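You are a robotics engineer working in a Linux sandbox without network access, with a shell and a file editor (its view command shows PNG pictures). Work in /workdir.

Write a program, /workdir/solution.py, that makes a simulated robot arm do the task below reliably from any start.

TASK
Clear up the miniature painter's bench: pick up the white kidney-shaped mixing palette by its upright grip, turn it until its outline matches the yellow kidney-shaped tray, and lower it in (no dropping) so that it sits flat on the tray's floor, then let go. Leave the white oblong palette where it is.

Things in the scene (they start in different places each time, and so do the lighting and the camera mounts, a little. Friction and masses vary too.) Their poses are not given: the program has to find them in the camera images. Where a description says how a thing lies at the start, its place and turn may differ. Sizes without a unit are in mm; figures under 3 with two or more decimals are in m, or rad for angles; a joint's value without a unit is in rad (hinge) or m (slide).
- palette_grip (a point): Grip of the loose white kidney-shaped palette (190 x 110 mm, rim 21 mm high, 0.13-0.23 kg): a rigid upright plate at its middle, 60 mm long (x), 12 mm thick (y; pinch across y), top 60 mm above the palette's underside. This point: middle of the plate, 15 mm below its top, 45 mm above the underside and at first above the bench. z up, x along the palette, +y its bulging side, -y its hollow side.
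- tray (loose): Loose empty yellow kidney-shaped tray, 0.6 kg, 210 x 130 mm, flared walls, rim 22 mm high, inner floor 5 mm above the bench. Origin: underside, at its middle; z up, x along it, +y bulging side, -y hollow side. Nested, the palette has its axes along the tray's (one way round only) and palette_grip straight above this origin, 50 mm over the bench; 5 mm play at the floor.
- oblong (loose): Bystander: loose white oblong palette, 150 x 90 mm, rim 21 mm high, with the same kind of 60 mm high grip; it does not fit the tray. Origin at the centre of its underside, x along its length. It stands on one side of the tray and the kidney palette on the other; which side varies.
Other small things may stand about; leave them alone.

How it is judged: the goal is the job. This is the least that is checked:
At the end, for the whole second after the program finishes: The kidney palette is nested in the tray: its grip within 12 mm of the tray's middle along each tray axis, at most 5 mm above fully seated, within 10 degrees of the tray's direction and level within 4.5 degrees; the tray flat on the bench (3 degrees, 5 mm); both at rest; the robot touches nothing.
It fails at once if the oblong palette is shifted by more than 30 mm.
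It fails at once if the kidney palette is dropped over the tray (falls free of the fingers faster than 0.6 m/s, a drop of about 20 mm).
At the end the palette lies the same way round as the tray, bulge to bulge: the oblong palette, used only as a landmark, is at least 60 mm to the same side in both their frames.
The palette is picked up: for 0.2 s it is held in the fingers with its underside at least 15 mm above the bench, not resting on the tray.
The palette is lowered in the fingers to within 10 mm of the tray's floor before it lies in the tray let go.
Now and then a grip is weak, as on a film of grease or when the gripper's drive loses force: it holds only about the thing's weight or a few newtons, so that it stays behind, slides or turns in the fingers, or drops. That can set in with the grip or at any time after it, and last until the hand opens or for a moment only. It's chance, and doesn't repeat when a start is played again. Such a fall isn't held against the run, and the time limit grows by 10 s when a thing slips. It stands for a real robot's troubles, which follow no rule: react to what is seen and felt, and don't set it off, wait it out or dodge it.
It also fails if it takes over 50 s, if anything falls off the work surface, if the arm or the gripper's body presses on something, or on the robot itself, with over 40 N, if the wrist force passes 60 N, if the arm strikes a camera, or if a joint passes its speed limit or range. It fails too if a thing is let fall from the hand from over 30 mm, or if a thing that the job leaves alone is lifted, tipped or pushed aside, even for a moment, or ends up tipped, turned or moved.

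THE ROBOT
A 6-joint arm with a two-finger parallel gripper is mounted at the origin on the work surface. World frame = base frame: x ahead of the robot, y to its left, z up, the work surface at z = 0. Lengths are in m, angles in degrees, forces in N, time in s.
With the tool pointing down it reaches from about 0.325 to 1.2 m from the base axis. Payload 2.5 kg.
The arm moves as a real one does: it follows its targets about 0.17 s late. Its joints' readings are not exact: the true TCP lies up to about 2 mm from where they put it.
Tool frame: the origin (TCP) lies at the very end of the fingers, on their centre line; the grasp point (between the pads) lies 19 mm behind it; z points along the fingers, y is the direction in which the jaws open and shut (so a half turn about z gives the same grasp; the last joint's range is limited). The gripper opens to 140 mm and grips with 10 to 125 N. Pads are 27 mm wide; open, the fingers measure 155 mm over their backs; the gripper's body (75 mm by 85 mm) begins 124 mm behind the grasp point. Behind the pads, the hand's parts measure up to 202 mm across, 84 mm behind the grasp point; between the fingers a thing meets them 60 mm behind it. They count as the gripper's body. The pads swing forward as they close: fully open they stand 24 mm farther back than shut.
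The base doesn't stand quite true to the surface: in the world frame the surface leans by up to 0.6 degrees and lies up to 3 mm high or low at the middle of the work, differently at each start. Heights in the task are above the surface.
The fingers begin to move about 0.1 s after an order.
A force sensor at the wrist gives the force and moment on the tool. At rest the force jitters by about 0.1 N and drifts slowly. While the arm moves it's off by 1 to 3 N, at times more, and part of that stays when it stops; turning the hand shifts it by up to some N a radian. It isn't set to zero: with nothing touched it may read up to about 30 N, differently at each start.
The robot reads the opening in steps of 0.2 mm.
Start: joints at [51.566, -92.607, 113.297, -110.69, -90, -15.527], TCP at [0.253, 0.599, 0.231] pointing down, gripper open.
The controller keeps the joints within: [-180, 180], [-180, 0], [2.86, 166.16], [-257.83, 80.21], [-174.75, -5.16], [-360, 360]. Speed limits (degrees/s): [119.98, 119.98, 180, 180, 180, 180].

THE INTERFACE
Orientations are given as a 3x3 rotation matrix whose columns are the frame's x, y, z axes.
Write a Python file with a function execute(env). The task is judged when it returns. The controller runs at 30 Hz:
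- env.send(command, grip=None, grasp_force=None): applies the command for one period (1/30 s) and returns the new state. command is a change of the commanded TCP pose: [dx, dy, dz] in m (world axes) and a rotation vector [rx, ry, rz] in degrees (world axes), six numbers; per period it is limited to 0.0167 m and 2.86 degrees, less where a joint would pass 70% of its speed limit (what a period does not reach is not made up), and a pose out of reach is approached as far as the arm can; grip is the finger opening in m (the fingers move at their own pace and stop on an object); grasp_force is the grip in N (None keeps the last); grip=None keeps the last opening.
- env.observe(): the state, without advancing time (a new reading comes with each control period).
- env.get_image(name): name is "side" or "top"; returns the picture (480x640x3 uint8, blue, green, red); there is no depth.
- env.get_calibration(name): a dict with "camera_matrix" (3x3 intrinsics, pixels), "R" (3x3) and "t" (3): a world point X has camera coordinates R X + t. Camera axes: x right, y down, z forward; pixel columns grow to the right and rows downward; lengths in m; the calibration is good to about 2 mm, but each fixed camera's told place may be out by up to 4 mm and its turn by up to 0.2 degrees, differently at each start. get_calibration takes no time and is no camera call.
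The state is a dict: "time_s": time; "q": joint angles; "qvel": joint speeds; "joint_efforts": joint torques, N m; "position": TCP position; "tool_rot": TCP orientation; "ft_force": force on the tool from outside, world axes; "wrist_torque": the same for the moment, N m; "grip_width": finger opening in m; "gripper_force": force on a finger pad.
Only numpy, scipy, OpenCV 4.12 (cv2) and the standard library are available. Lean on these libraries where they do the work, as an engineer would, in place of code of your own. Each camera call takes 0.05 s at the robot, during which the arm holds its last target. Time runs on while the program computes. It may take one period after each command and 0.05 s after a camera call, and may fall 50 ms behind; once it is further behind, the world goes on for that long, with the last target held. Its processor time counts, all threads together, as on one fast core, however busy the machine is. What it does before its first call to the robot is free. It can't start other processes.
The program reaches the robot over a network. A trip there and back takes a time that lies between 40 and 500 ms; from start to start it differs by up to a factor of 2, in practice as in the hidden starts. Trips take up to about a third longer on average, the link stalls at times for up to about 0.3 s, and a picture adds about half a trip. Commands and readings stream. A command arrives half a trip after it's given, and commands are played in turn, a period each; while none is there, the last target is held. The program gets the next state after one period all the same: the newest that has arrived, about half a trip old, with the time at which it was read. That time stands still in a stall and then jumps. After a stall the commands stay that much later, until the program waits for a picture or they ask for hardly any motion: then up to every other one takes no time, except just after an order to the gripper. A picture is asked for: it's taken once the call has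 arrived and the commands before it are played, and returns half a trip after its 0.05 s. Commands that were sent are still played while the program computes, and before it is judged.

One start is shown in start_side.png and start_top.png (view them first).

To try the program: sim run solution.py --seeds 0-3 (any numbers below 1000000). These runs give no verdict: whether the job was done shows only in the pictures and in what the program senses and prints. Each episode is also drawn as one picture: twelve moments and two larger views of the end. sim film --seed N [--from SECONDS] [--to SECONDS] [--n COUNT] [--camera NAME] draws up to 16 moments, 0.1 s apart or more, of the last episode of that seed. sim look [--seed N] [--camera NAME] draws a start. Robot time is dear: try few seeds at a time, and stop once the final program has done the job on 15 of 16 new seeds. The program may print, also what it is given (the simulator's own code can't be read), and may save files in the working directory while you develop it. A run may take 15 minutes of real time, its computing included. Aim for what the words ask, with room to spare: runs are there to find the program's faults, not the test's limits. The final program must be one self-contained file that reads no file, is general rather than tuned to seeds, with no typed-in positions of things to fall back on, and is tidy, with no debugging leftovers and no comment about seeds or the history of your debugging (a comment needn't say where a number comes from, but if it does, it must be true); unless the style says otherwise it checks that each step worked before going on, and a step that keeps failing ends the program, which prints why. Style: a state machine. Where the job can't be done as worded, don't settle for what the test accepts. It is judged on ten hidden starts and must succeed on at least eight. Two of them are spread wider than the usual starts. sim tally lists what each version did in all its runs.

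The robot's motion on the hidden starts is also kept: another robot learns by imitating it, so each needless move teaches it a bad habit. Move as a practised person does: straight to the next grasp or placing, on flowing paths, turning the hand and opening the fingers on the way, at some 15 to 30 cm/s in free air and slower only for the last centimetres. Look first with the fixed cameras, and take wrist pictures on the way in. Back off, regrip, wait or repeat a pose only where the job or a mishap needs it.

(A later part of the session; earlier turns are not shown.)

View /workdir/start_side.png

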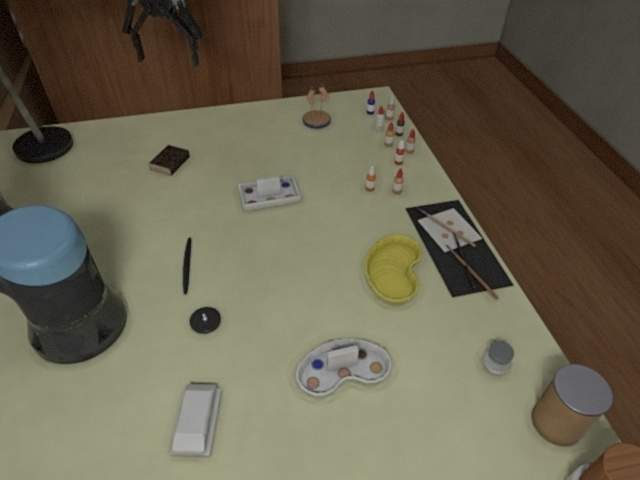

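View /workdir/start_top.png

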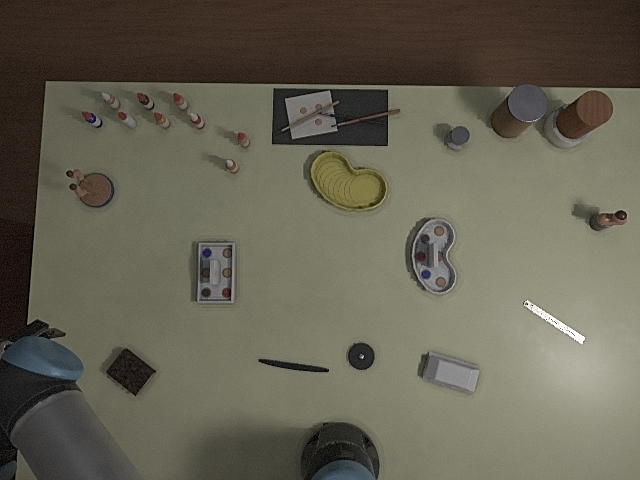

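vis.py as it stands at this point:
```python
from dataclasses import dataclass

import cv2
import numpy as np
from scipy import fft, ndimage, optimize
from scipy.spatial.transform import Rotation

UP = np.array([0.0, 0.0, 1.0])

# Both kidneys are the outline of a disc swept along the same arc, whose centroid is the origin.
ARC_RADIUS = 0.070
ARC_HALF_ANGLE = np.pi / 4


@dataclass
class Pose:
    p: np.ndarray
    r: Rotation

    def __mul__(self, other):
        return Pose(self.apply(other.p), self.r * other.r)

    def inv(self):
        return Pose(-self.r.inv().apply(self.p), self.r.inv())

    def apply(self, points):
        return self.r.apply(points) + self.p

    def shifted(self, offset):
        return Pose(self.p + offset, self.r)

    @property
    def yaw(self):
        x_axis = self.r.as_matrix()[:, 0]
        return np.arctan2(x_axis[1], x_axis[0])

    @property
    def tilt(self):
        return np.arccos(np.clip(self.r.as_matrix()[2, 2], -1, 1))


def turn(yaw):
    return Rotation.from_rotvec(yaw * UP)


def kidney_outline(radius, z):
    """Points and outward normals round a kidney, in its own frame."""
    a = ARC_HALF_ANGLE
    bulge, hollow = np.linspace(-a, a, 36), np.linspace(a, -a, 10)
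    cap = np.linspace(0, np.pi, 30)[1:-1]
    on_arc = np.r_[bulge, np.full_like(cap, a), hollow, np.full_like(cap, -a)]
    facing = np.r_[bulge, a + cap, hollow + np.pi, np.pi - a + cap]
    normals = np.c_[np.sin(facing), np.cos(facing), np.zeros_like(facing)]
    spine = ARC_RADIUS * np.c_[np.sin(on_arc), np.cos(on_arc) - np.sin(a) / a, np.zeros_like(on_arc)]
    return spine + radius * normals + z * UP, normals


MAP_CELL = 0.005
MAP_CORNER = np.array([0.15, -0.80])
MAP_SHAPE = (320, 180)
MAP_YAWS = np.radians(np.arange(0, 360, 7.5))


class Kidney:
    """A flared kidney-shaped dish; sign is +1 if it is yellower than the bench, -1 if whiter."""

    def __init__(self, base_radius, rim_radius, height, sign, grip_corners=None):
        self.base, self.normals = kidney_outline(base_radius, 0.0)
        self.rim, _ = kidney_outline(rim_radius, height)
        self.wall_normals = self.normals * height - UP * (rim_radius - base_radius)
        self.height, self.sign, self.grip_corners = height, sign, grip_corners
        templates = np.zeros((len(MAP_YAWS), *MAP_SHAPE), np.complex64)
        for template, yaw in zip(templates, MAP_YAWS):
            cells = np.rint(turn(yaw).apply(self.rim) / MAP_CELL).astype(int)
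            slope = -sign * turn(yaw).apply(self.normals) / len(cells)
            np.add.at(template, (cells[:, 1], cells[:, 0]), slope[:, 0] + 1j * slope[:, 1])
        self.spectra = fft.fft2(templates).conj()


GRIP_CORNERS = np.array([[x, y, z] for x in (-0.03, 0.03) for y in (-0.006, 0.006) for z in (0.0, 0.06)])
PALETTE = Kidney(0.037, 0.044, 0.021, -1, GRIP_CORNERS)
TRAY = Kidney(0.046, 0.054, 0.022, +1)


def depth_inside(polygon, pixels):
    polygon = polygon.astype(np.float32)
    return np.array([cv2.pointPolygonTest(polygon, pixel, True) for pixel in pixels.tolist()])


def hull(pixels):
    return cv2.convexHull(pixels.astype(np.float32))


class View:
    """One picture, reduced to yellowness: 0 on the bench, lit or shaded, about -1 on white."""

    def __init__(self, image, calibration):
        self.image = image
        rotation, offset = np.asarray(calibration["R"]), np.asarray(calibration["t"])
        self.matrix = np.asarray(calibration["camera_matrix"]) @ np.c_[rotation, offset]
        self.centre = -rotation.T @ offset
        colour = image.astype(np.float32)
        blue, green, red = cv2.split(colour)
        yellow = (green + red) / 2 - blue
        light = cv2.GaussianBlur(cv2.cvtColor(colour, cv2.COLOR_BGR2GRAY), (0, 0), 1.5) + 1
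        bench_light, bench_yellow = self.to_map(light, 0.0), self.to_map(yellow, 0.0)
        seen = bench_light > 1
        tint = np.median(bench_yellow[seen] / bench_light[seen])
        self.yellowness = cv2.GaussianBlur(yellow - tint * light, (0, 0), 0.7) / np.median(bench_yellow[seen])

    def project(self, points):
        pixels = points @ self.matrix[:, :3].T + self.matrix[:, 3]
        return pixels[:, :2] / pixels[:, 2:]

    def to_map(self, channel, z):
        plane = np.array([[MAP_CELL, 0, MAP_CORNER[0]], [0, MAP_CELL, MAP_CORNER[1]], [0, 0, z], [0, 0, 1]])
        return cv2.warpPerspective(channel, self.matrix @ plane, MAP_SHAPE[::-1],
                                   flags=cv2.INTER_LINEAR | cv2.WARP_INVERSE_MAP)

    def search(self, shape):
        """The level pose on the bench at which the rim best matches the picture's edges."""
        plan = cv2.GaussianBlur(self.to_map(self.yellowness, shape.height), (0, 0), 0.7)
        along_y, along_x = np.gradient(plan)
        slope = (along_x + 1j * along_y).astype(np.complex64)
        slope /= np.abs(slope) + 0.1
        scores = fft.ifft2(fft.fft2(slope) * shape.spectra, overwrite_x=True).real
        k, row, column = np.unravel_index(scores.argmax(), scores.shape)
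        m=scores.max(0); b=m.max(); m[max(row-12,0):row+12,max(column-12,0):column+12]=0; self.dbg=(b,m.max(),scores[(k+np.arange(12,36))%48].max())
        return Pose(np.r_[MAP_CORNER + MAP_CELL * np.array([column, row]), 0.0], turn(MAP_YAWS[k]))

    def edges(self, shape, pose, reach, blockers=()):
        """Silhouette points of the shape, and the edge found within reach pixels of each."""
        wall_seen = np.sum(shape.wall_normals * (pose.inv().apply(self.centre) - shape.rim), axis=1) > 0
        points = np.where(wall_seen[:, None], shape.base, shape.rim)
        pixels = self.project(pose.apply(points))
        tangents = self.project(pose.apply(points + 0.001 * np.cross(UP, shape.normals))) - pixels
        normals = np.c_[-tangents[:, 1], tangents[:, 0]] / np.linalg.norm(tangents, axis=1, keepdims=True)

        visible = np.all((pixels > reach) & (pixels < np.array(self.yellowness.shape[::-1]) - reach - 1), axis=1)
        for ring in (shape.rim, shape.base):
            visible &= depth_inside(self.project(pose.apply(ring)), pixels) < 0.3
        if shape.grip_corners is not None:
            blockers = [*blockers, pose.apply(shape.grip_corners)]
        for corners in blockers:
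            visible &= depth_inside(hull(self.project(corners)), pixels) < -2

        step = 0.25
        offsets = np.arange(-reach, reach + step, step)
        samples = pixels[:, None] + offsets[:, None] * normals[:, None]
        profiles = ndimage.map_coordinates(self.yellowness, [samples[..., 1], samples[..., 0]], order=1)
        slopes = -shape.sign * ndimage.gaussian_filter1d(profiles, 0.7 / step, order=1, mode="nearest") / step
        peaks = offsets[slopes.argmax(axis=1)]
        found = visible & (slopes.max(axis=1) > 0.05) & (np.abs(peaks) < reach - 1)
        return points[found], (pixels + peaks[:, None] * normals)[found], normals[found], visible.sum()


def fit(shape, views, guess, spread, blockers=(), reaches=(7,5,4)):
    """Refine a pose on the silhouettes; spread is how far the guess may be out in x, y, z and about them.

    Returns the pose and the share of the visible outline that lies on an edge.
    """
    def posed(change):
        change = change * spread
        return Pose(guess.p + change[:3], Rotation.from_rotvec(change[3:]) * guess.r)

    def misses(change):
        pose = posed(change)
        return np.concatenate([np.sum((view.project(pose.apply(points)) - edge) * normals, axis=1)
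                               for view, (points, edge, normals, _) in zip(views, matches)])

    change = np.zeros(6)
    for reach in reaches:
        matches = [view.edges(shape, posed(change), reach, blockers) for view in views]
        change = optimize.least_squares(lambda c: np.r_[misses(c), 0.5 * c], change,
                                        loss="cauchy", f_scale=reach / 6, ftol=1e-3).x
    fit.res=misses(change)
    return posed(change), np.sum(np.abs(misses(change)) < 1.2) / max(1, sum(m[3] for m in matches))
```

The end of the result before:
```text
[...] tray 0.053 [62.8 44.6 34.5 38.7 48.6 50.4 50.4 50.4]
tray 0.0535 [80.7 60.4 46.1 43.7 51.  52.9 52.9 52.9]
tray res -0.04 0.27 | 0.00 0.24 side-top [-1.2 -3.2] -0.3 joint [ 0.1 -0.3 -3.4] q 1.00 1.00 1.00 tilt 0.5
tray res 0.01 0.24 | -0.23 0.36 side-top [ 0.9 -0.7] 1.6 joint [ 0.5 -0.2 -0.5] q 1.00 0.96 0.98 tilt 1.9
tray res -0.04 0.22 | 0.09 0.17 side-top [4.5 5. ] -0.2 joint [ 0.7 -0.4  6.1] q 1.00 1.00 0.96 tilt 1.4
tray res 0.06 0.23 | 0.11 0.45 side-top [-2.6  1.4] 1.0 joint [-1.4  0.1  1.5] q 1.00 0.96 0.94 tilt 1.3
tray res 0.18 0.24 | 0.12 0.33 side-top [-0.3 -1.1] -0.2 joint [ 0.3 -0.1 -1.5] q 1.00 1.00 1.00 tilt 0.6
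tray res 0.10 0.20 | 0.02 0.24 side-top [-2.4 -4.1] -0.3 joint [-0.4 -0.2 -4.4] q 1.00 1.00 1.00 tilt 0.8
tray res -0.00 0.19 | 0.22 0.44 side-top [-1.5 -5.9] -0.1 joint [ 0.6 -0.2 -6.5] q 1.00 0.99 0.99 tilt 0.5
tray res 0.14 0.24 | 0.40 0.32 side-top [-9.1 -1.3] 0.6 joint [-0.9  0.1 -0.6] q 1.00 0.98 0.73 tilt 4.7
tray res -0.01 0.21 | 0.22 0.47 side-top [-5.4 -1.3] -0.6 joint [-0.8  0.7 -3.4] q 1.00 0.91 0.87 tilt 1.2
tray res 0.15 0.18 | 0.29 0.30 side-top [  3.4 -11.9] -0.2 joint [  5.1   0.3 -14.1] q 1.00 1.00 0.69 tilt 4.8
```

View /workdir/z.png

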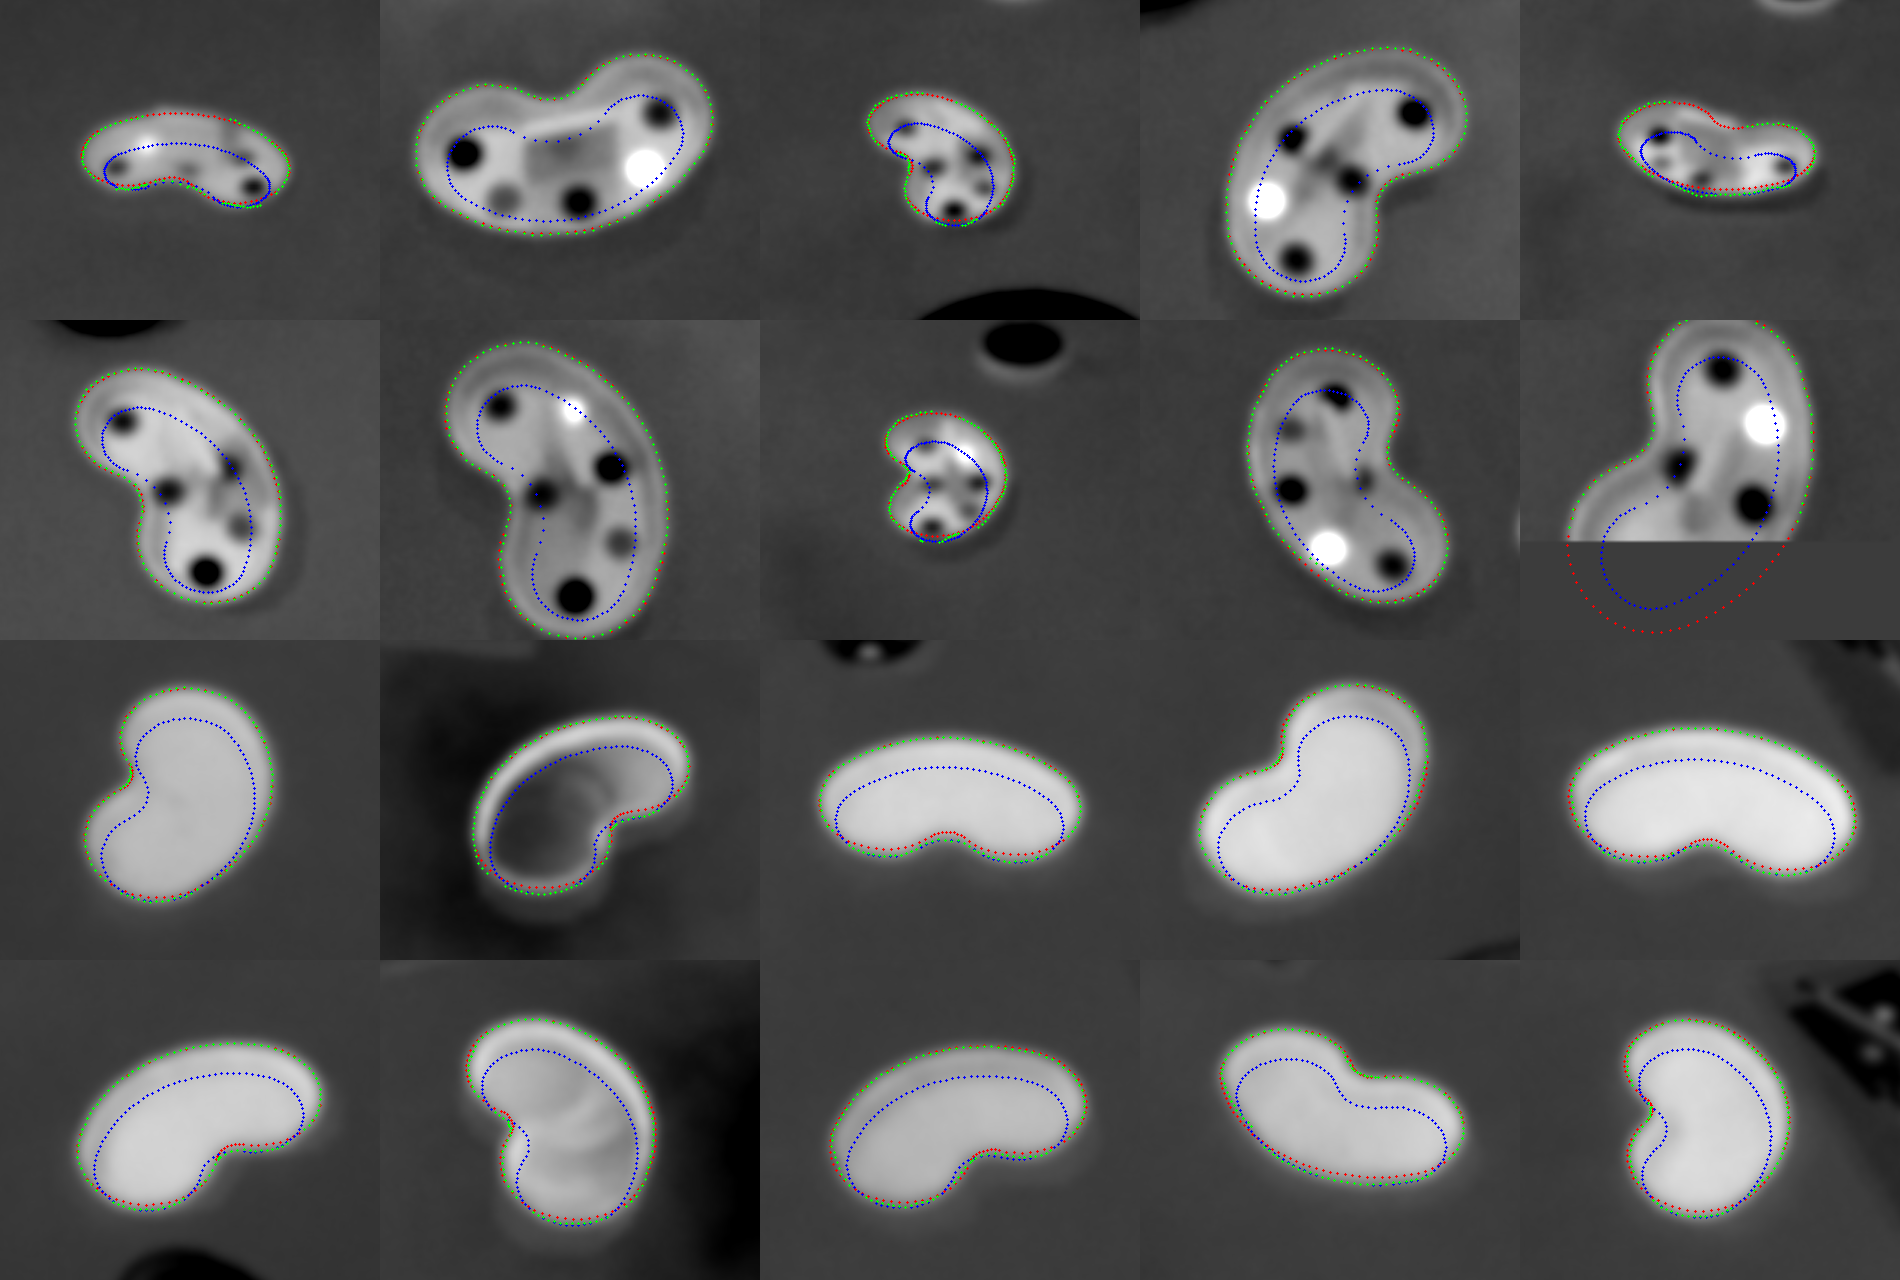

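```bash
cd /workdir; sed -i 's/^PALETTE = .*/PALETTE = Kidney(0.028, 0.045, 0.021, -1, GRIP_CORNERS)/; s/^TRAY = .*/TRAY = Kidney(0.040, 0.0525, 0.022, +1)/; s/import fft, ndimage/import fft, interpolate, ndimage/' vis.py
cat > arm.py <<'E'


PERIOD = 1 / 30
CRUISE_SPEED = 0.28
ACCELERATION = 0.7
TURN_RATE = np.radians(75)


def rounded_path(corners, radius):
    """Closely spaced points along a polyline with rounded corners, and the distance to each."""
    corners = np.asarray(corners)
    points = [corners[:1]]
    for before, corner, after in zip(corners, corners[1:], corners[2:]):
        entry, leave = (corner + (end - corner) * min(0.5, radius / (np.linalg.norm(end - corner) + 1e-9))
                        for end in (before, after))
        points.append(interpolate.BPoly(np.array([entry, corner, leave])[:, None], [0, 1])(np.linspace(0, 1, 200)))
    points = np.vstack([*points, corners[-1:]])
    along = np.r_[0, np.cumsum(np.linalg.norm(np.diff(points, axis=0), axis=1) + 1e-9)]
    even = np.linspace(0, along[-1], 300)
    return interpolate.make_interp_spline(along, points, k=1)(even), even


def trajectory(start, vias, goal, turn_margins=(0.0, 0.0), end_speed=0.0):
    points, along = rounded_path([start.p, *vias, goal.p], 0.08)
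    length, step = along[-1], along[1]
    first, last = min(turn_margins[0], 0.3 * length), length - min(turn_margins[1], 0.3 * length)
    phase = np.clip((along - first) / (last - first), 0, 1)
    turned = np.cumsum(np.minimum(np.minimum(phase, 1 - phase), 0.12))
    turns = np.outer(turned / turned[-1], (goal.r * start.r.inv()).as_rotvec())

    twist = np.linalg.norm(np.gradient(turns, step, axis=0), axis=1)
    bend = np.linalg.norm(np.gradient(np.gradient(points, step, axis=0), step, axis=0), axis=1)
    speed = np.minimum.reduce([np.minimum(CRUISE_SPEED, 0.04 + 3 * (length - along)),
                               TURN_RATE / (twist + 1e-9), np.sqrt(ACCELERATION / (bend + 1e-9))])
    speed[0], speed[-1] = 0.0, end_speed
    gain = 2 * ACCELERATION * along
    speed = np.sqrt(np.min(speed ** 2 + np.abs(gain[:, None] - gain), axis=1))
    times = np.r_[0, np.cumsum(2 * step / (speed[1:] + speed[:-1]))]
    ticks = np.linspace(0, times[-1], int(times[-1] / PERIOD) + 2)[1:]
    reached = interpolate.CubicHermiteSpline(times, along, speed)(ticks)
    rows = interpolate.make_interp_spline(along, np.c_[points, turns], k=1)(reached)
    return [Pose(row[:3], Rotation.from_rotvec(row[3:])) for row in rows]
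E
cat > exp.py <<'E'

import pickle
def execute(env):
    FL=np.array([.02,.02,1e-6,1e-6,1e-6,.2])
    log=[];d={'cal':{n:env.get_calibration(n) for n in('top','side')}}
    def look(k):
        V=[View(env.get_image(n),env.get_calibration(n)) for n in('top','side')]
        d[k]=([v.image for v in V],env.observe());return V
    V=look('start');P=[]
    for S in(PALETTE,TRAY):
        a=fit(S,V[:1],V[0].search(S),FL)[0];b=fit(S,V[1:],a,FL)[0];P.append(a.shifted(.4*(b.p-a.p)))
    pal,tray=P
    s=env.observe();cur=[Pose(s['position'],Rotation.from_matrix(s['tool_rot']))]
    def send(p,tag,**k):
        c=cur[0];s=env.send(np.r_[p.p-c.p,(p.r*c.r.inv()).as_rotvec(degrees=True)],**k);cur[0]=p
        log.append((tag,p.p,s));return s
    G=min([Pose(.026*UP,Rotation.from_rotvec(np.pi*np.eye(3)[i])) for i in(0,1)],key=lambda g:((pal*g).r*cur[0].r.inv()).magnitude())
    g=pal*G
    for p in trajectory(cur[0],[g.p+.12*UP],g,(0,.09)): send(p,'app',grip=.044,grasp_force=25)
    for i in range(35): send(g,'close',grip=0)
    h=(tray*G).shifted(.06*UP)
    for p in trajectory(g,[g.p+.085*UP,h.p+.025*UP],h,(.05,.01)): send(p,'carry')
    for i in range(6): send(h,'hov')
    look('hover')
    for p in trajectory(h,[],h.shifted(-.047*UP),end_speed=.012): s=send(p,'low')
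    f0=s['ft_force']
    for i in range(50):
        s=send(cur[0].shifted(-.0004*UP),'creep')
        if s['ft_force'][2]-f0[2]>5:break
    for i in range(15): send(cur[0],'hold')
    look('down')
    for i in range(25): send(cur[0],'open',grip=.044)
    for p in trajectory(cur[0],[],cur[0].shifted(.12*UP)): send(p,'up')
    look('end');d['log']=log
    pickle.dump(d,open('data/e_%.5f.pkl'%d['cal']['top']['t'][0],'wb'))
E
cat vis.py arm.py exp.py > e1.py; sim run e1.py --seeds 1-1;  sim run e1.py --seeds 9-9; python3 - <<'E'
import pickle,glob,numpy as np,cv2
np.set_printoptions(precision=1,suppress=True,linewidth=200)
rows=[]
for f in sorted(glob.glob('data/e_*')):
    d=pickle.load(open(f,'rb'));f0=d['log'][0][2]['ft_force'];t0=d['log'][0][2]['wrist_torque']
    for i,(t,p,s) in enumerate(d['log']):
        if i%({'app':25,'carry':8,'up':8,'open':3}.get(t,2))==0: print(t,'%.2f'%s['time_s'],'%.1f'%(p[2]*1e3),(s['position']-p)*1e3,s['ft_force']-f0,(s['wrist_torque']-t0)*100,'%.1f %.1f'%(s['grip_width']*1e3,s['gripper_force']))
    rows.append(cv2.hconcat([cv2.resize(d[k][0][j][60:360,200:480],None,fx=1.8,fy=1.8,interpolation=cv2.INTER_CUBIC) for k in('hover','end') for j in(0,1)]))
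cv2.imwrite('z.png',cv2.vconcat(rows))
E
```

View /workdir/z.png

```text
seed 1: ran (16.53 s, 0.09 s of it while the program computed)
  peaks (forces smoothed over 0.04 s; joint_speed as a share of its limit): {'wrist_N': 43.24, 'joint_speed': 0.36}
seed 1 drawn, picture: /workdir/pics/film_11_1.png
1 run
seed 9: ran (12.74 s, 0.09 s of it while the program computed)
  peaks (forces smoothed over 0.04 s; joint_speed as a share of its limit): {'wrist_N': 15.06, 'joint_speed': 0.55}
seed 9 drawn, picture: /workdir/pics/film_12_9.png
1 run
app 0.42 231.1 [-0.3  0.2  0.1] [0. 0. 0.] [0. 0. 0.] 139.9 0.0
app 1.26 185.7 [-68.6  39.3  20.2] [-0.9 -0.4 -0.3] [10.2  8.2 -0.5] 44.0 0.0
app 2.08 77.7 [-20.7  12.3  59.3] [0.9 0.7 0. ] [ 2.3 -3.9 -2.1] 44.0 0.0
close 2.68 26.0 [-0.1 -0.  14.8] [0.1 0.3 0.5] [ 8.9  8.3 -1.8] 44.0 0.0
close 2.76 26.0 [-0.1 -0.1  9.2] [0.2 0.1 0. ] [10.8  9.2 -2.2] 44.0 0.0
close 2.83 26.0 [-0.1 -0.1  5.2] [-0.   0.2 -0.2] [ 9.7  9.9 -2.8] 44.0 0.0
close 2.88 26.0 [-0.5 -0.   2.6] [-0.5  1.6 -0.1] [16.7 22.  -2.5] 44.0 0.0
close 2.96 26.0 [-0.3  0.   1. ] [ 0.7 -0.2  0.1] [ 1.4 -2.  -2.5] 30.0 0.0
close 3.02 26.0 [-0.  -0.1  0.5] [ 5.6 -1.4  3.7] [ -32.  -169.4   -1. ] 13.3 2.1
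close 3.09 26.0 [ 0.3 -0.   0.4] [-0.6 -0.2  4.7] [-28.2  38.3  -1.7] 11.0 28.5
close 3.16 26.0 [ 0.3 -0.   0.3] [-0.2 -0.   4.9] [-45.4  30.9  -1.6] 11.0 28.6
close 3.22 26.0 [0.4 0.  0.4] [0.2 0.2 4.6] [-36.9  13.2  -0.9] 11.0 28.6
close 3.29 26.0 [0.4 0.  0.4] [ 0.4 -0.1  4.7] [-49.4   7.8  -0.1] 11.0 28.6
close 3.36 26.0 [0.4 0.  0.4] [ 0.3 -0.3  4.7] [-53.3   7.8   1. ] 11.0 28.6
close 3.42 26.0 [0.4 0.  0.3] [ 0.4 -0.2  4.7] [-55.5   6.5  -0.2] 11.0 28.6
close 3.49 26.0 [0.4 0.1 0.3] [ 0.4 -0.2  4.6] [-55.    6.5   0.7] 11.0 28.6
close 3.56 26.0 [0.4 0.  0.3] [ 0.3 -0.4  4.6] [-55.6   5.4   0.7] 11.0 28.6
close 3.62 26.0 [0.3 0.  0.3] [ 0.4 -0.2  4.7] [-56.8   5.7   0.9] 11.0 28.6
close 3.68 26.0 [0.4 0.1 0.4] [ 0.4 -0.2  4.6] [-57.    5.3   1.1] 11.0 28.6
close 3.75 26.0 [0.4 0.  0.4] [ 0.4 -0.3  4.7] [-56.2   5.8   1.3] 11.0 28.6
close 3.82 26.0 [0.3 0.  0.4] [ 0.5 -0.3  4.7] [-56.7   6.1   1.2] 11.0 28.6
carry 3.89 27.5 [ 0.4  0.  -1.2] [ 0.4 -0.3  4.6] [-57.1   5.5   1.3] 11.0 28.6
carry 4.16 64.0 [ -0.2  -0.2 -34.4] [ 0.5 -0.4 -3.1] [-11.7 -11.8  -1.7] 11.0 27.9
carry 4.42 99.8 [ -2.1  18.3 -35.5] [ 0.4  1.4 -2.5] [ 1.5 -9.8 -3.9] 11.0 27.9
carry 4.68 111.0 [ -6.8  63.5 -13.4] [ 0.1  1.8 -1.3] [17.3 -6.9 -4.5] 11.0 27.9
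carry 4.95 111.0 [-7.7 73.6 -1. ] [-0.3  1.1 -1.5] [ -0.9 -10.5  -5.1] 11.0 27.9
carry 5.22 111.0 [-7.8 74.  -0.2] [ 0.5  0.4 -2.9] [ 4.7 -8.6 -7.3] 11.0 27.9
carry 5.48 111.0 [-7.8 74.1 -0.1] [-1.4  0.7 -2.3] [ 9.2 -4.9 -9.7] 11.0 27.9
carry 5.76 110.8 [-7.6 72.  -0. ] [-0.3  0.1 -1.7] [13.4  0.6 -9.6] 11.0 27.9
carry 6.03 106.5 [-5.3 52.   4. ] [ 1.1  1.3 -2.5] [ 2.8  5.9 -8.5] 11.0 27.9
carry 6.28 92.4 [-1.7 16.2 13.8] [-1.   0.1 -1.8] [-0.9 10.8 -8.9] 11.0 27.9
hov 6.48 86.0 [-0.3  2.  11. ] [-0.4  0.5 -2.3] [ 6.7  9.7 -7.7] 11.0 27.9
hov 6.54 86.0 [-0.3  1.1  7.5] [-0.4  1.6 -2.8] [ 9.6 10.4 -6.8] 11.0 27.9
hov 6.62 86.0 [-0.3  0.4  3.5] [-0.4  3.4 -3.2] [39.1 -2.3 -8.6] 11.0 27.9
low 7.08 85.6 [-0.2  0.   0.2] [-1.1  0.8 -2.3] [ 1.2 18.  -8.6] 11.0 27.9
low 7.15 82.5 [-0.2  0.   3.3] [-1.1  0.8 -2.2] [ 1.6 17.9 -8.4] 11.0 27.9
low 7.22 76.4 [-0.4  0.1  9.4] [-3.2  0.7 -2.1] [ 0.5 49.  -8.9] 11.0 27.9
low 7.29 67.7 [-0.4  0.  17.3] [-0.5  0.4 -1.7] [ 0.1  6.9 -8.9] 11.0 27.9
low 7.35 60.1 [ 0.1 -0.1 23.3] [-0.4  0.8 -0.9] [ 1.6 -0.6 -8.5] 11.0 27.9
low 7.42 53.9 [ 0.4 -0.1 25.4] [-1.   0.6 -1.1] [ 3.2  0.4 -8.2] 11.0 27.9
low 7.48 48.8 [ 0.2 -0.1 24.1] [-1.5  0.6 -2. ] [ 2.9  1.8 -8.1] 11.0 27.9
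low 7.55 44.6 [ 0.  -0.  21.3] [-1.4  1.1 -2.4] [ 2.7  2.7 -8.6] 11.0 27.9
low 7.62 41.2 [-0.1  0.  18.1] [-1.7  1.4 -2.4] [ 2.6  2.6 -8.1] 11.0 27.9
low 7.68 39.0 [-0.2  0.  14.6] [-1.4  0.7 -2.6] [ 2.1  1.1 -8.2] 11.0 27.9
creep 7.75 38.2 [-0.3  0.  10.6] [-1.4  1.2 -2.4] [ 2.6  3.4 -8.2] 11.0 27.9
creep 7.81 37.4 [-0.3  0.1  8. ] [-0.7  1.  -2.7] [ 2.9  1.5 -8.5] 11.0 27.9
creep 7.88 36.6 [-0.3  0.1  5.4] [-1.4  1.  -3.3] [ 2.3  3.5 -8.1] 11.0 27.9
creep 7.95 35.8 [-0.3  0.1  4.1] [-0.9  1.  -2.6] [ 1.4  3.4 -8.5] 11.0 27.9
creep 8.01 35.0 [-0.3  0.1  3.7] [-1.   0.9 -2.3] [ 2.6  1.9 -8.7] 11.0 27.9
creep 8.07 34.2 [-0.3  0.1  3.4] [-0.8  1.  -2.2] [ 2.4  3.  -8.2] 11.0 27.9
creep 8.15 33.4 [-0.2  0.   3.1] [-1.   1.  -2.3] [ 1.8  2.9 -8.9] 11.0 27.9
creep 8.22 32.6 [-0.2  0.   3.1] [-0.8  0.9 -2.3] [ 2.4  3.2 -8.5] 11.0 27.9
creep 8.28 31.8 [-0.2  0.   3.3] [-2.7  1.1  3. ] [ 7.6 41.5 -8.9] 11.0 28.5
hold 8.35 31.8 [ 0.2 -0.1  2.7] [-4.5  1.4  9. ] [11.8 80.3 -8.9] 11.0 29.0
hold 8.42 31.8 [ 0.5 -0.2  2.1] [-5.   1.1 11.3] [ -5.7  96.  -10.8] 11.0 29.2
hold 8.47 31.8 [ 0.6 -0.2  1.7] [-5.2  0.9 11.8] [-10.3  99.4 -12.2] 11.0 29.2
hold 8.54 31.8 [ 0.6 -0.3  1.1] [-5.5  0.5 12.3] [-16.8 101.1 -13.2] 11.0 29.3
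hold 8.62 31.8 [ 0.6 -0.3  0.9] [-5.6  0.6 13.1] [-25.5 110.6 -10.3] 11.0 29.5
hold 8.68 31.8 [ 0.7 -0.3  0.8] [-5.3  0.3 13. ] [-28.2 104.6  -9.3] 11.0 29.5
hold 8.75 31.8 [ 0.7 -0.3  0.8] [-5.6  0.3 13.6] [-29.1 115.9  -8.6] 11.0 29.6
open 9.19 31.8 [ 0.7 -0.3  0.8] [-6.1  0.4 14.2] [-26.7 133.6  -9.8] 11.0 29.7
open 9.29 31.8 [ 0.7 -0.3  0.8] [-6.1  0.4 14.3] [-26.2 133.9  -9.1] 11.0 29.7
open 9.38 31.8 [ 0.5 -0.3  0.6] [-1.3  1.1 -0.3] [-0.3  7.2 -9.2] 16.9 0.0
open 9.48 31.8 [ 0.  -0.   0.1] [-1.   0.9  0.1] [ 1.9  7.2 -8.7] 41.4 0.0
open 9.59 31.8 [-0. -0.  0.] [-1.1  0.9  0.1] [ 1.9  6.  -8.2] 44.0 0.0
open 9.68 31.8 [-0. -0.  0.] [-1.1  0.9  0. ] [ 1.1  4.8 -9.1] 44.0 0.0
open 9.79 31.8 [-0. -0. -0.] [-1.1  0.9  0. ] [ 1.2  5.6 -8.1] 44.0 0.0
open 9.89 31.8 [-0. -0. -0.] [-1.   0.9 -0.1] [ 1.3  6.5 -8.2] 44.0 0.0
open 9.99 31.8 [-0. -0. -0.] [-1.   0.9  0.1] [ 1.8  6.5 -8. ] 44.0 0.0
up 10.26 56.0 [ -0.1   0.  -23.4] [-0.9  1.  -0.7] [ 1.3  5.2 -8.9] 44.0 0.0
up 10.53 111.6 [ -0.2   0.  -53.9] [-1.3  0.4 -1.4] [ 1.5  5.5 -8.5] 44.0 0.0
up 10.79 140.8 [  0.5  -0.2 -31.6] [-1.6  0.5 -0.1] [ 1.5  7.1 -8.7] 44.0 0.0
app 0.57 231.2 [-0.1  0.4  0. ] [0. 0. 0.] [0. 0. 0.] 139.9 0.0
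app 1.42 216.0 [-20.5  88.4   7.8] [0.8 0.1 0. ] [10.8  5.8  1.2] 44.0 0.0
app 2.26 197.1 [-19.9  86.5   7.6] [1.4 1.  0. ] [11.6  4.4  0.2] 44.0 0.0
app 3.08 178.1 [-21.4  93.7   7.9] [-0.6 -0.2 -1.1] [12.4  4.  -0.9] 44.0 0.0
app 3.92 159.1 [-21.7  93.9   8.2] [-2.   0.4 -1.6] [13.2  2.7 -0.5] 44.0 0.0
app 4.75 78.6 [-7.  30.9 59.3] [ 0.3 -1.   1.2] [-2.  -2.2 -1.7] 44.0 0.0
close 5.39 26.0 [-0.1  0.1 15.1] [-1.1 -0.4 -1.1] [13.7  1.5 -1. ] 44.0 0.0
close 5.45 26.0 [-0.1  0.1 10.6] [-0.2 -0.2 -0.6] [13.2  1.9 -1.5] 44.0 0.0
close 5.53 26.0 [-0.1  0.1  5.9] [-0.1 -0.3  0.1] [12.2  1.6 -1.2] 44.0 0.0
close 5.59 26.0 [-0.2  0.2  3. ] [-0.6  1.9 -0.3] [34.   5.7 -0.8] 44.0 0.0
close 5.66 26.0 [-0.3  0.6  1.1] [-0.3 -0.2 -0.6] [10.7  2.2 -0.9] 39.8 0.0
close 5.72 26.0 [-0.   0.1  0.6] [ 1.4 -2.1  1.5] [-76.6 -88.    3.3] 23.8 2.0
close 5.79 26.0 [ 0.1 -0.3  0.5] [ 0.5 -1.2  7.4] [-14.6   4.7   1.6] 11.2 24.5
close 5.85 26.0 [ 0.3 -0.5  0.5] [0.7 0.4 6.1] [ 4.5 -1.2 -2.1] 11.2 24.7
close 5.92 26.0 [ 0.3 -0.5  0.5] [0.3 0.2 6.4] [-5.   7.3  0.1] 11.2 24.7
close 5.99 26.0 [ 0.3 -0.5  0.5] [ 0.2 -0.   6.4] [-12.2   4.   -0.5] 11.2 24.8
close 6.06 26.0 [ 0.3 -0.6  0.6] [ 0.7 -0.1  6. ] [-12.7  -7.4   0.3] 11.2 24.8
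close 6.09 26.0 [ 0.4 -0.5  0.6] [ 0.7 -0.3  6.1] [-26.4  -5.5   2.5] 11.2 24.8
close 6.18 26.0 [ 0.4 -0.6  0.6] [ 0.6 -0.4  6.2] [-26.2  -3.9   2.3] 11.2 24.8
close 6.26 26.0 [ 0.4 -0.5  0.6] [ 0.5 -0.3  6.1] [-28.1  -3.8   1.2] 11.2 24.8
close 6.33 26.0 [ 0.4 -0.5  0.6] [ 0.6 -0.4  6.1] [-28.3  -3.5   1. ] 11.2 24.8
close 6.39 26.0 [ 0.3 -0.5  0.6] [ 0.6 -0.4  6.2] [-28.4  -3.5   1.5] 11.2 24.8
close 6.46 26.0 [ 0.4 -0.5  0.6] [ 0.4 -0.3  6.2] [-28.5  -4.5   1.6] 11.2 24.8
close 6.52 26.0 [ 0.3 -0.5  0.5] [ 0.5 -0.4  6.1] [-28.4  -4.    2.4] 11.2 24.8
carry 6.70 39.7 [  0.4  -0.5 -13.2] [ 0.5 -0.4  6.1] [-28.7  -3.1   1.1] 11.2 24.8
carry 6.99 84.8 [ -1.7  -3.3 -49.3] [-0.5 -0.5 -3.3] [-15.4  -6.5  -1.5] 11.2 24.2
carry 7.25 108.9 [-18.4 -42.4 -35.1] [-0.8 -1.4 -1.8] [-26.9   0.   -0.8] 11.2 24.2
carry 7.53 111.0 [-33.5 -77.4  -6.6] [-1.2 -1.7 -1.3] [-27.6   0.4  -0.7] 11.2 24.3
carry 7.80 111.0 [-35.1 -81.5  -0.4] [-1.5 -0.8 -0.1] [-13.   -7.4  -1.7] 11.2 24.3
carry 8.04 111.0 [-38.  -87.9  -0.1] [-1.4  0.5 -2.9] [-13.   -8.7  -0.1] 11.2 24.3
carry 8.32 111.0 [-36.2 -83.8  -0.1] [-1.4  0.5 -2.1] [-12.2 -10.4  -0.3] 11.2 24.3
carry 8.58 111.0 [-37.2 -86.   -0. ] [ 0.1  1.  -2.3] [-10.9 -11.    0.7] 11.2 24.3
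carry 8.86 107.2 [-28.4 -66.    3.6] [ 0.1 -1.2 -1.3] [ -8.4 -14.5   1.4] 11.2 24.3
carry 9.12 94.2 [-11.4 -26.4  14.2] [ 0.2  1.1 -1.1] [  2.7 -19.3   0.7] 11.2 24.3
hov 9.38 86.0 [-1.2 -2.6 12.7] [-0.3  0.5 -1.7] [ -0.  -18.6   0.9] 11.2 24.3
hov 9.46 86.0 [-0.6 -1.1  8.3] [ 0.   0.8 -2.4] [ -5.7 -15.8   1.9] 11.2 24.3
hov 9.49 86.0 [-0.5 -0.7  6.5] [ 0.   0.5 -2.6] [ -6.5 -16.1   1.4] 11.2 24.3
low 10.13 84.5 [-0.2  0.1  1.4] [-0.1  0.  -1.7] [-0.2 -2.   1.3] 11.2 24.3
low 10.20 79.8 [-0.1  0.   6. ] [ 0.1 -0.  -1.7] [ 0.  -1.4  1.6] 11.2 24.3
low 10.27 72.1 [-0.2 -0.  13.7] [-0.3  0.4 -1.4] [2.9 4.  2. ] 11.2 24.3
low 10.32 63.7 [-0.4  0.3 21.9] [-0.   0.2 -1.6] [5.1 4.9 2.6] 11.2 24.3
low 10.37 56.9 [-0.3  0.3 28.2] [ 0.5 -0.5 -0.9] [-9.9 -9.1  0.5] 11.2 24.3
low 10.47 51.2 [ 0.3 -0.1 29.9] [ 0.6 -0.6 -0.6] [-14.5 -12.9   1.4] 11.2 24.3
low 10.53 46.6 [ 0.3 -0.1 28.9] [ 0.3 -0.6 -1.7] [-13.4 -12.2   1.4] 11.2 24.3
low 10.60 42.8 [ 0.1 -0.1 25.7] [ 1.2 -0.  -2. ] [-12.3 -11.7   1.6] 11.2 24.3
low 10.65 39.8 [-0.  -0.  23.7] [ 0.3 -0.2 -2.7] [-13.1 -10.7   1.9] 11.2 24.3
creep 10.73 38.6 [-0.1  0.  17.4] [-0.2 -0.1 -2.4] [-13.3 -11.5   1.3] 11.2 24.3
creep 10.79 37.8 [-0.3  0.1 13.6] [-0.2  0.8 -2.2] [-11.8 -11.3   1. ] 11.2 24.3
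creep 10.87 37.0 [-0.2  0.   9.4] [-0.7  0.2 -2. ] [-12.9 -11.4   0.8] 11.2 24.3
creep 10.93 36.2 [-0.3  0.1  6.7] [ 0.2  0.2 -1.9] [-13.6 -11.4   2.2] 11.2 24.3
creep 11.00 35.4 [-0.3  0.1  5.1] [ 0.1 -0.4 -2. ] [-12.2 -11.    2. ] 11.2 24.3
creep 11.05 34.6 [-0.3  0.1  4.6] [-0.2  0.1 -1.7] [-12.6 -12.1   2.2] 11.2 24.3
creep 11.13 33.8 [-0.2  0.1  4. ] [ 0.1  0.2 -1.9] [-12.4 -11.    2. ] 11.2 24.3
creep 11.20 33.0 [-0.2  0.1  3.9] [ 0.1  0.1 -1.6] [-12.8 -10.6   1.8] 11.2 24.3
creep 11.26 32.2 [-0.2  0.   3.9] [ 0.3  0.1 -1.6] [-11.8 -11.2   2.2] 11.2 24.3
creep 11.30 31.4 [-0.2  0.   4.2] [ 0.2  0.2 -1.6] [-14.7 -19.3   3.2] 11.2 24.3
creep 11.40 30.6 [-0.   0.   3.9] [ 1.6 -0.1 -1.2] [-20.3 -51.1   5.4] 11.2 24.4
creep 11.46 29.8 [ 0.1 -0.   4. ] [ 2.  -0.2 -0.6] [-23.4 -67.5   7.3] 11.2 24.4
creep 11.53 29.0 [ 0.2 -0.   4.1] [ 1.7 -0.4 -0.7] [-20.4 -59.5   6.6] 11.2 24.4
creep 11.60 28.2 [ 0.2 -0.   4.1] [ 1.4 -0.  -0.7] [-20.1 -59.8   6.1] 11.2 24.4
creep 11.66 27.4 [ 0.1 -0.   4.2] [ 1.5 -0.3 -0.4] [-18.  -58.1   5.5] 11.2 24.4
creep 11.72 26.6 [0.3 0.  4.5] [-1.3  1.3  8.6] [27.3 39.8  0.9] 11.2 25.4
hold 11.80 26.6 [ 0.6 -0.   4. ] [-4.6  3.5 18.4] [ 71.7 153.4  -5.3] 11.2 26.0
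hold 11.87 26.6 [ 1.  -0.   3.6] [-5.5  4.4 23.1] [105.1 169.1  -6.1] 11.2 26.1
hold 11.93 26.6 [1.3 0.1 3.1] [-6.2  6.8 28.8] [195.5 206.3  -1. ] 11.2 26.8
hold 12.00 26.6 [ 1.7 -0.1  2.8] [-8.5  4.  36.4] [110.2 279.3   6. ] 11.2 28.8
hold 12.05 26.6 [ 1.9 -0.2  2.8] [-9.3  4.  38.9] [103.9 298.4   7.3] 11.2 29.6
hold 12.12 26.6 [ 2.1 -0.3  2.7] [-9.7  3.8 40.3] [ 97.8 309.9   9.7] 11.2 30.1
hold 12.20 26.6 [ 2.2 -0.3  2.6] [-10.    4.   40.9] [ 95.7 314.9   9.5] 11.2 30.3
open 12.82 26.6 [ 2.3 -0.3  2.7] [-10.6   4.   41.8] [ 97.3 332.2  10. ] 11.2 30.4
open 12.93 26.6 [ 2.3 -0.3  2.7] [-10.5   3.8  41.7] [ 98.7 331.9  11. ] 11.2 30.4
open 13.04 26.6 [ 0.8 -0.1  1.1] [-0.6  0.2 -0.3] [-7.9 -1.6  0.7] 25.2 0.0
open 13.14 26.6 [ 0.  -0.   0.1] [0.1 0.3 0.1] [-9.8 -7.9  1.3] 43.7 0.0
open 13.23 26.6 [-0.  0.  0.] [ 0.2  0.  -0. ] [-9.8 -8.6  1.2] 44.0 0.0
open 13.33 26.6 [-0.  0.  0.] [ 0.1  0.1 -0. ] [-10.4  -9.7   0.8] 44.0 0.0
open 13.43 26.6 [0. 0. 0.] [ 0.2  0.1 -0. ] [-9.4 -9.6  1.3] 44.0 0.0
open 13.54 26.6 [-0.  0. -0.] [ 0.1  0.1 -0. ] [-9.9 -8.9  0.9] 44.0 0.0
up 13.62 28.1 [-0.   0.  -1.5] [ 0.1  0.1 -0.1] [-9.5 -9.3  1.3] 44.0 0.0
up 13.91 64.4 [ -0.2   0.  -36.4] [ 0.3 -0.1 -0.9] [-10.9  -9.7   1.1] 44.0 0.0
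up 14.18 116.0 [ -0.2   0.  -60. ] [1.  0.2 0.6] [-9.5 -9.2  2.1] 44.0 0.0
up 14.44 140.0 [  0.5  -0.1 -33.4] [-0.1  0.7  0.2] [-9.9 -9.7  1.4] 44.0 0.0
```

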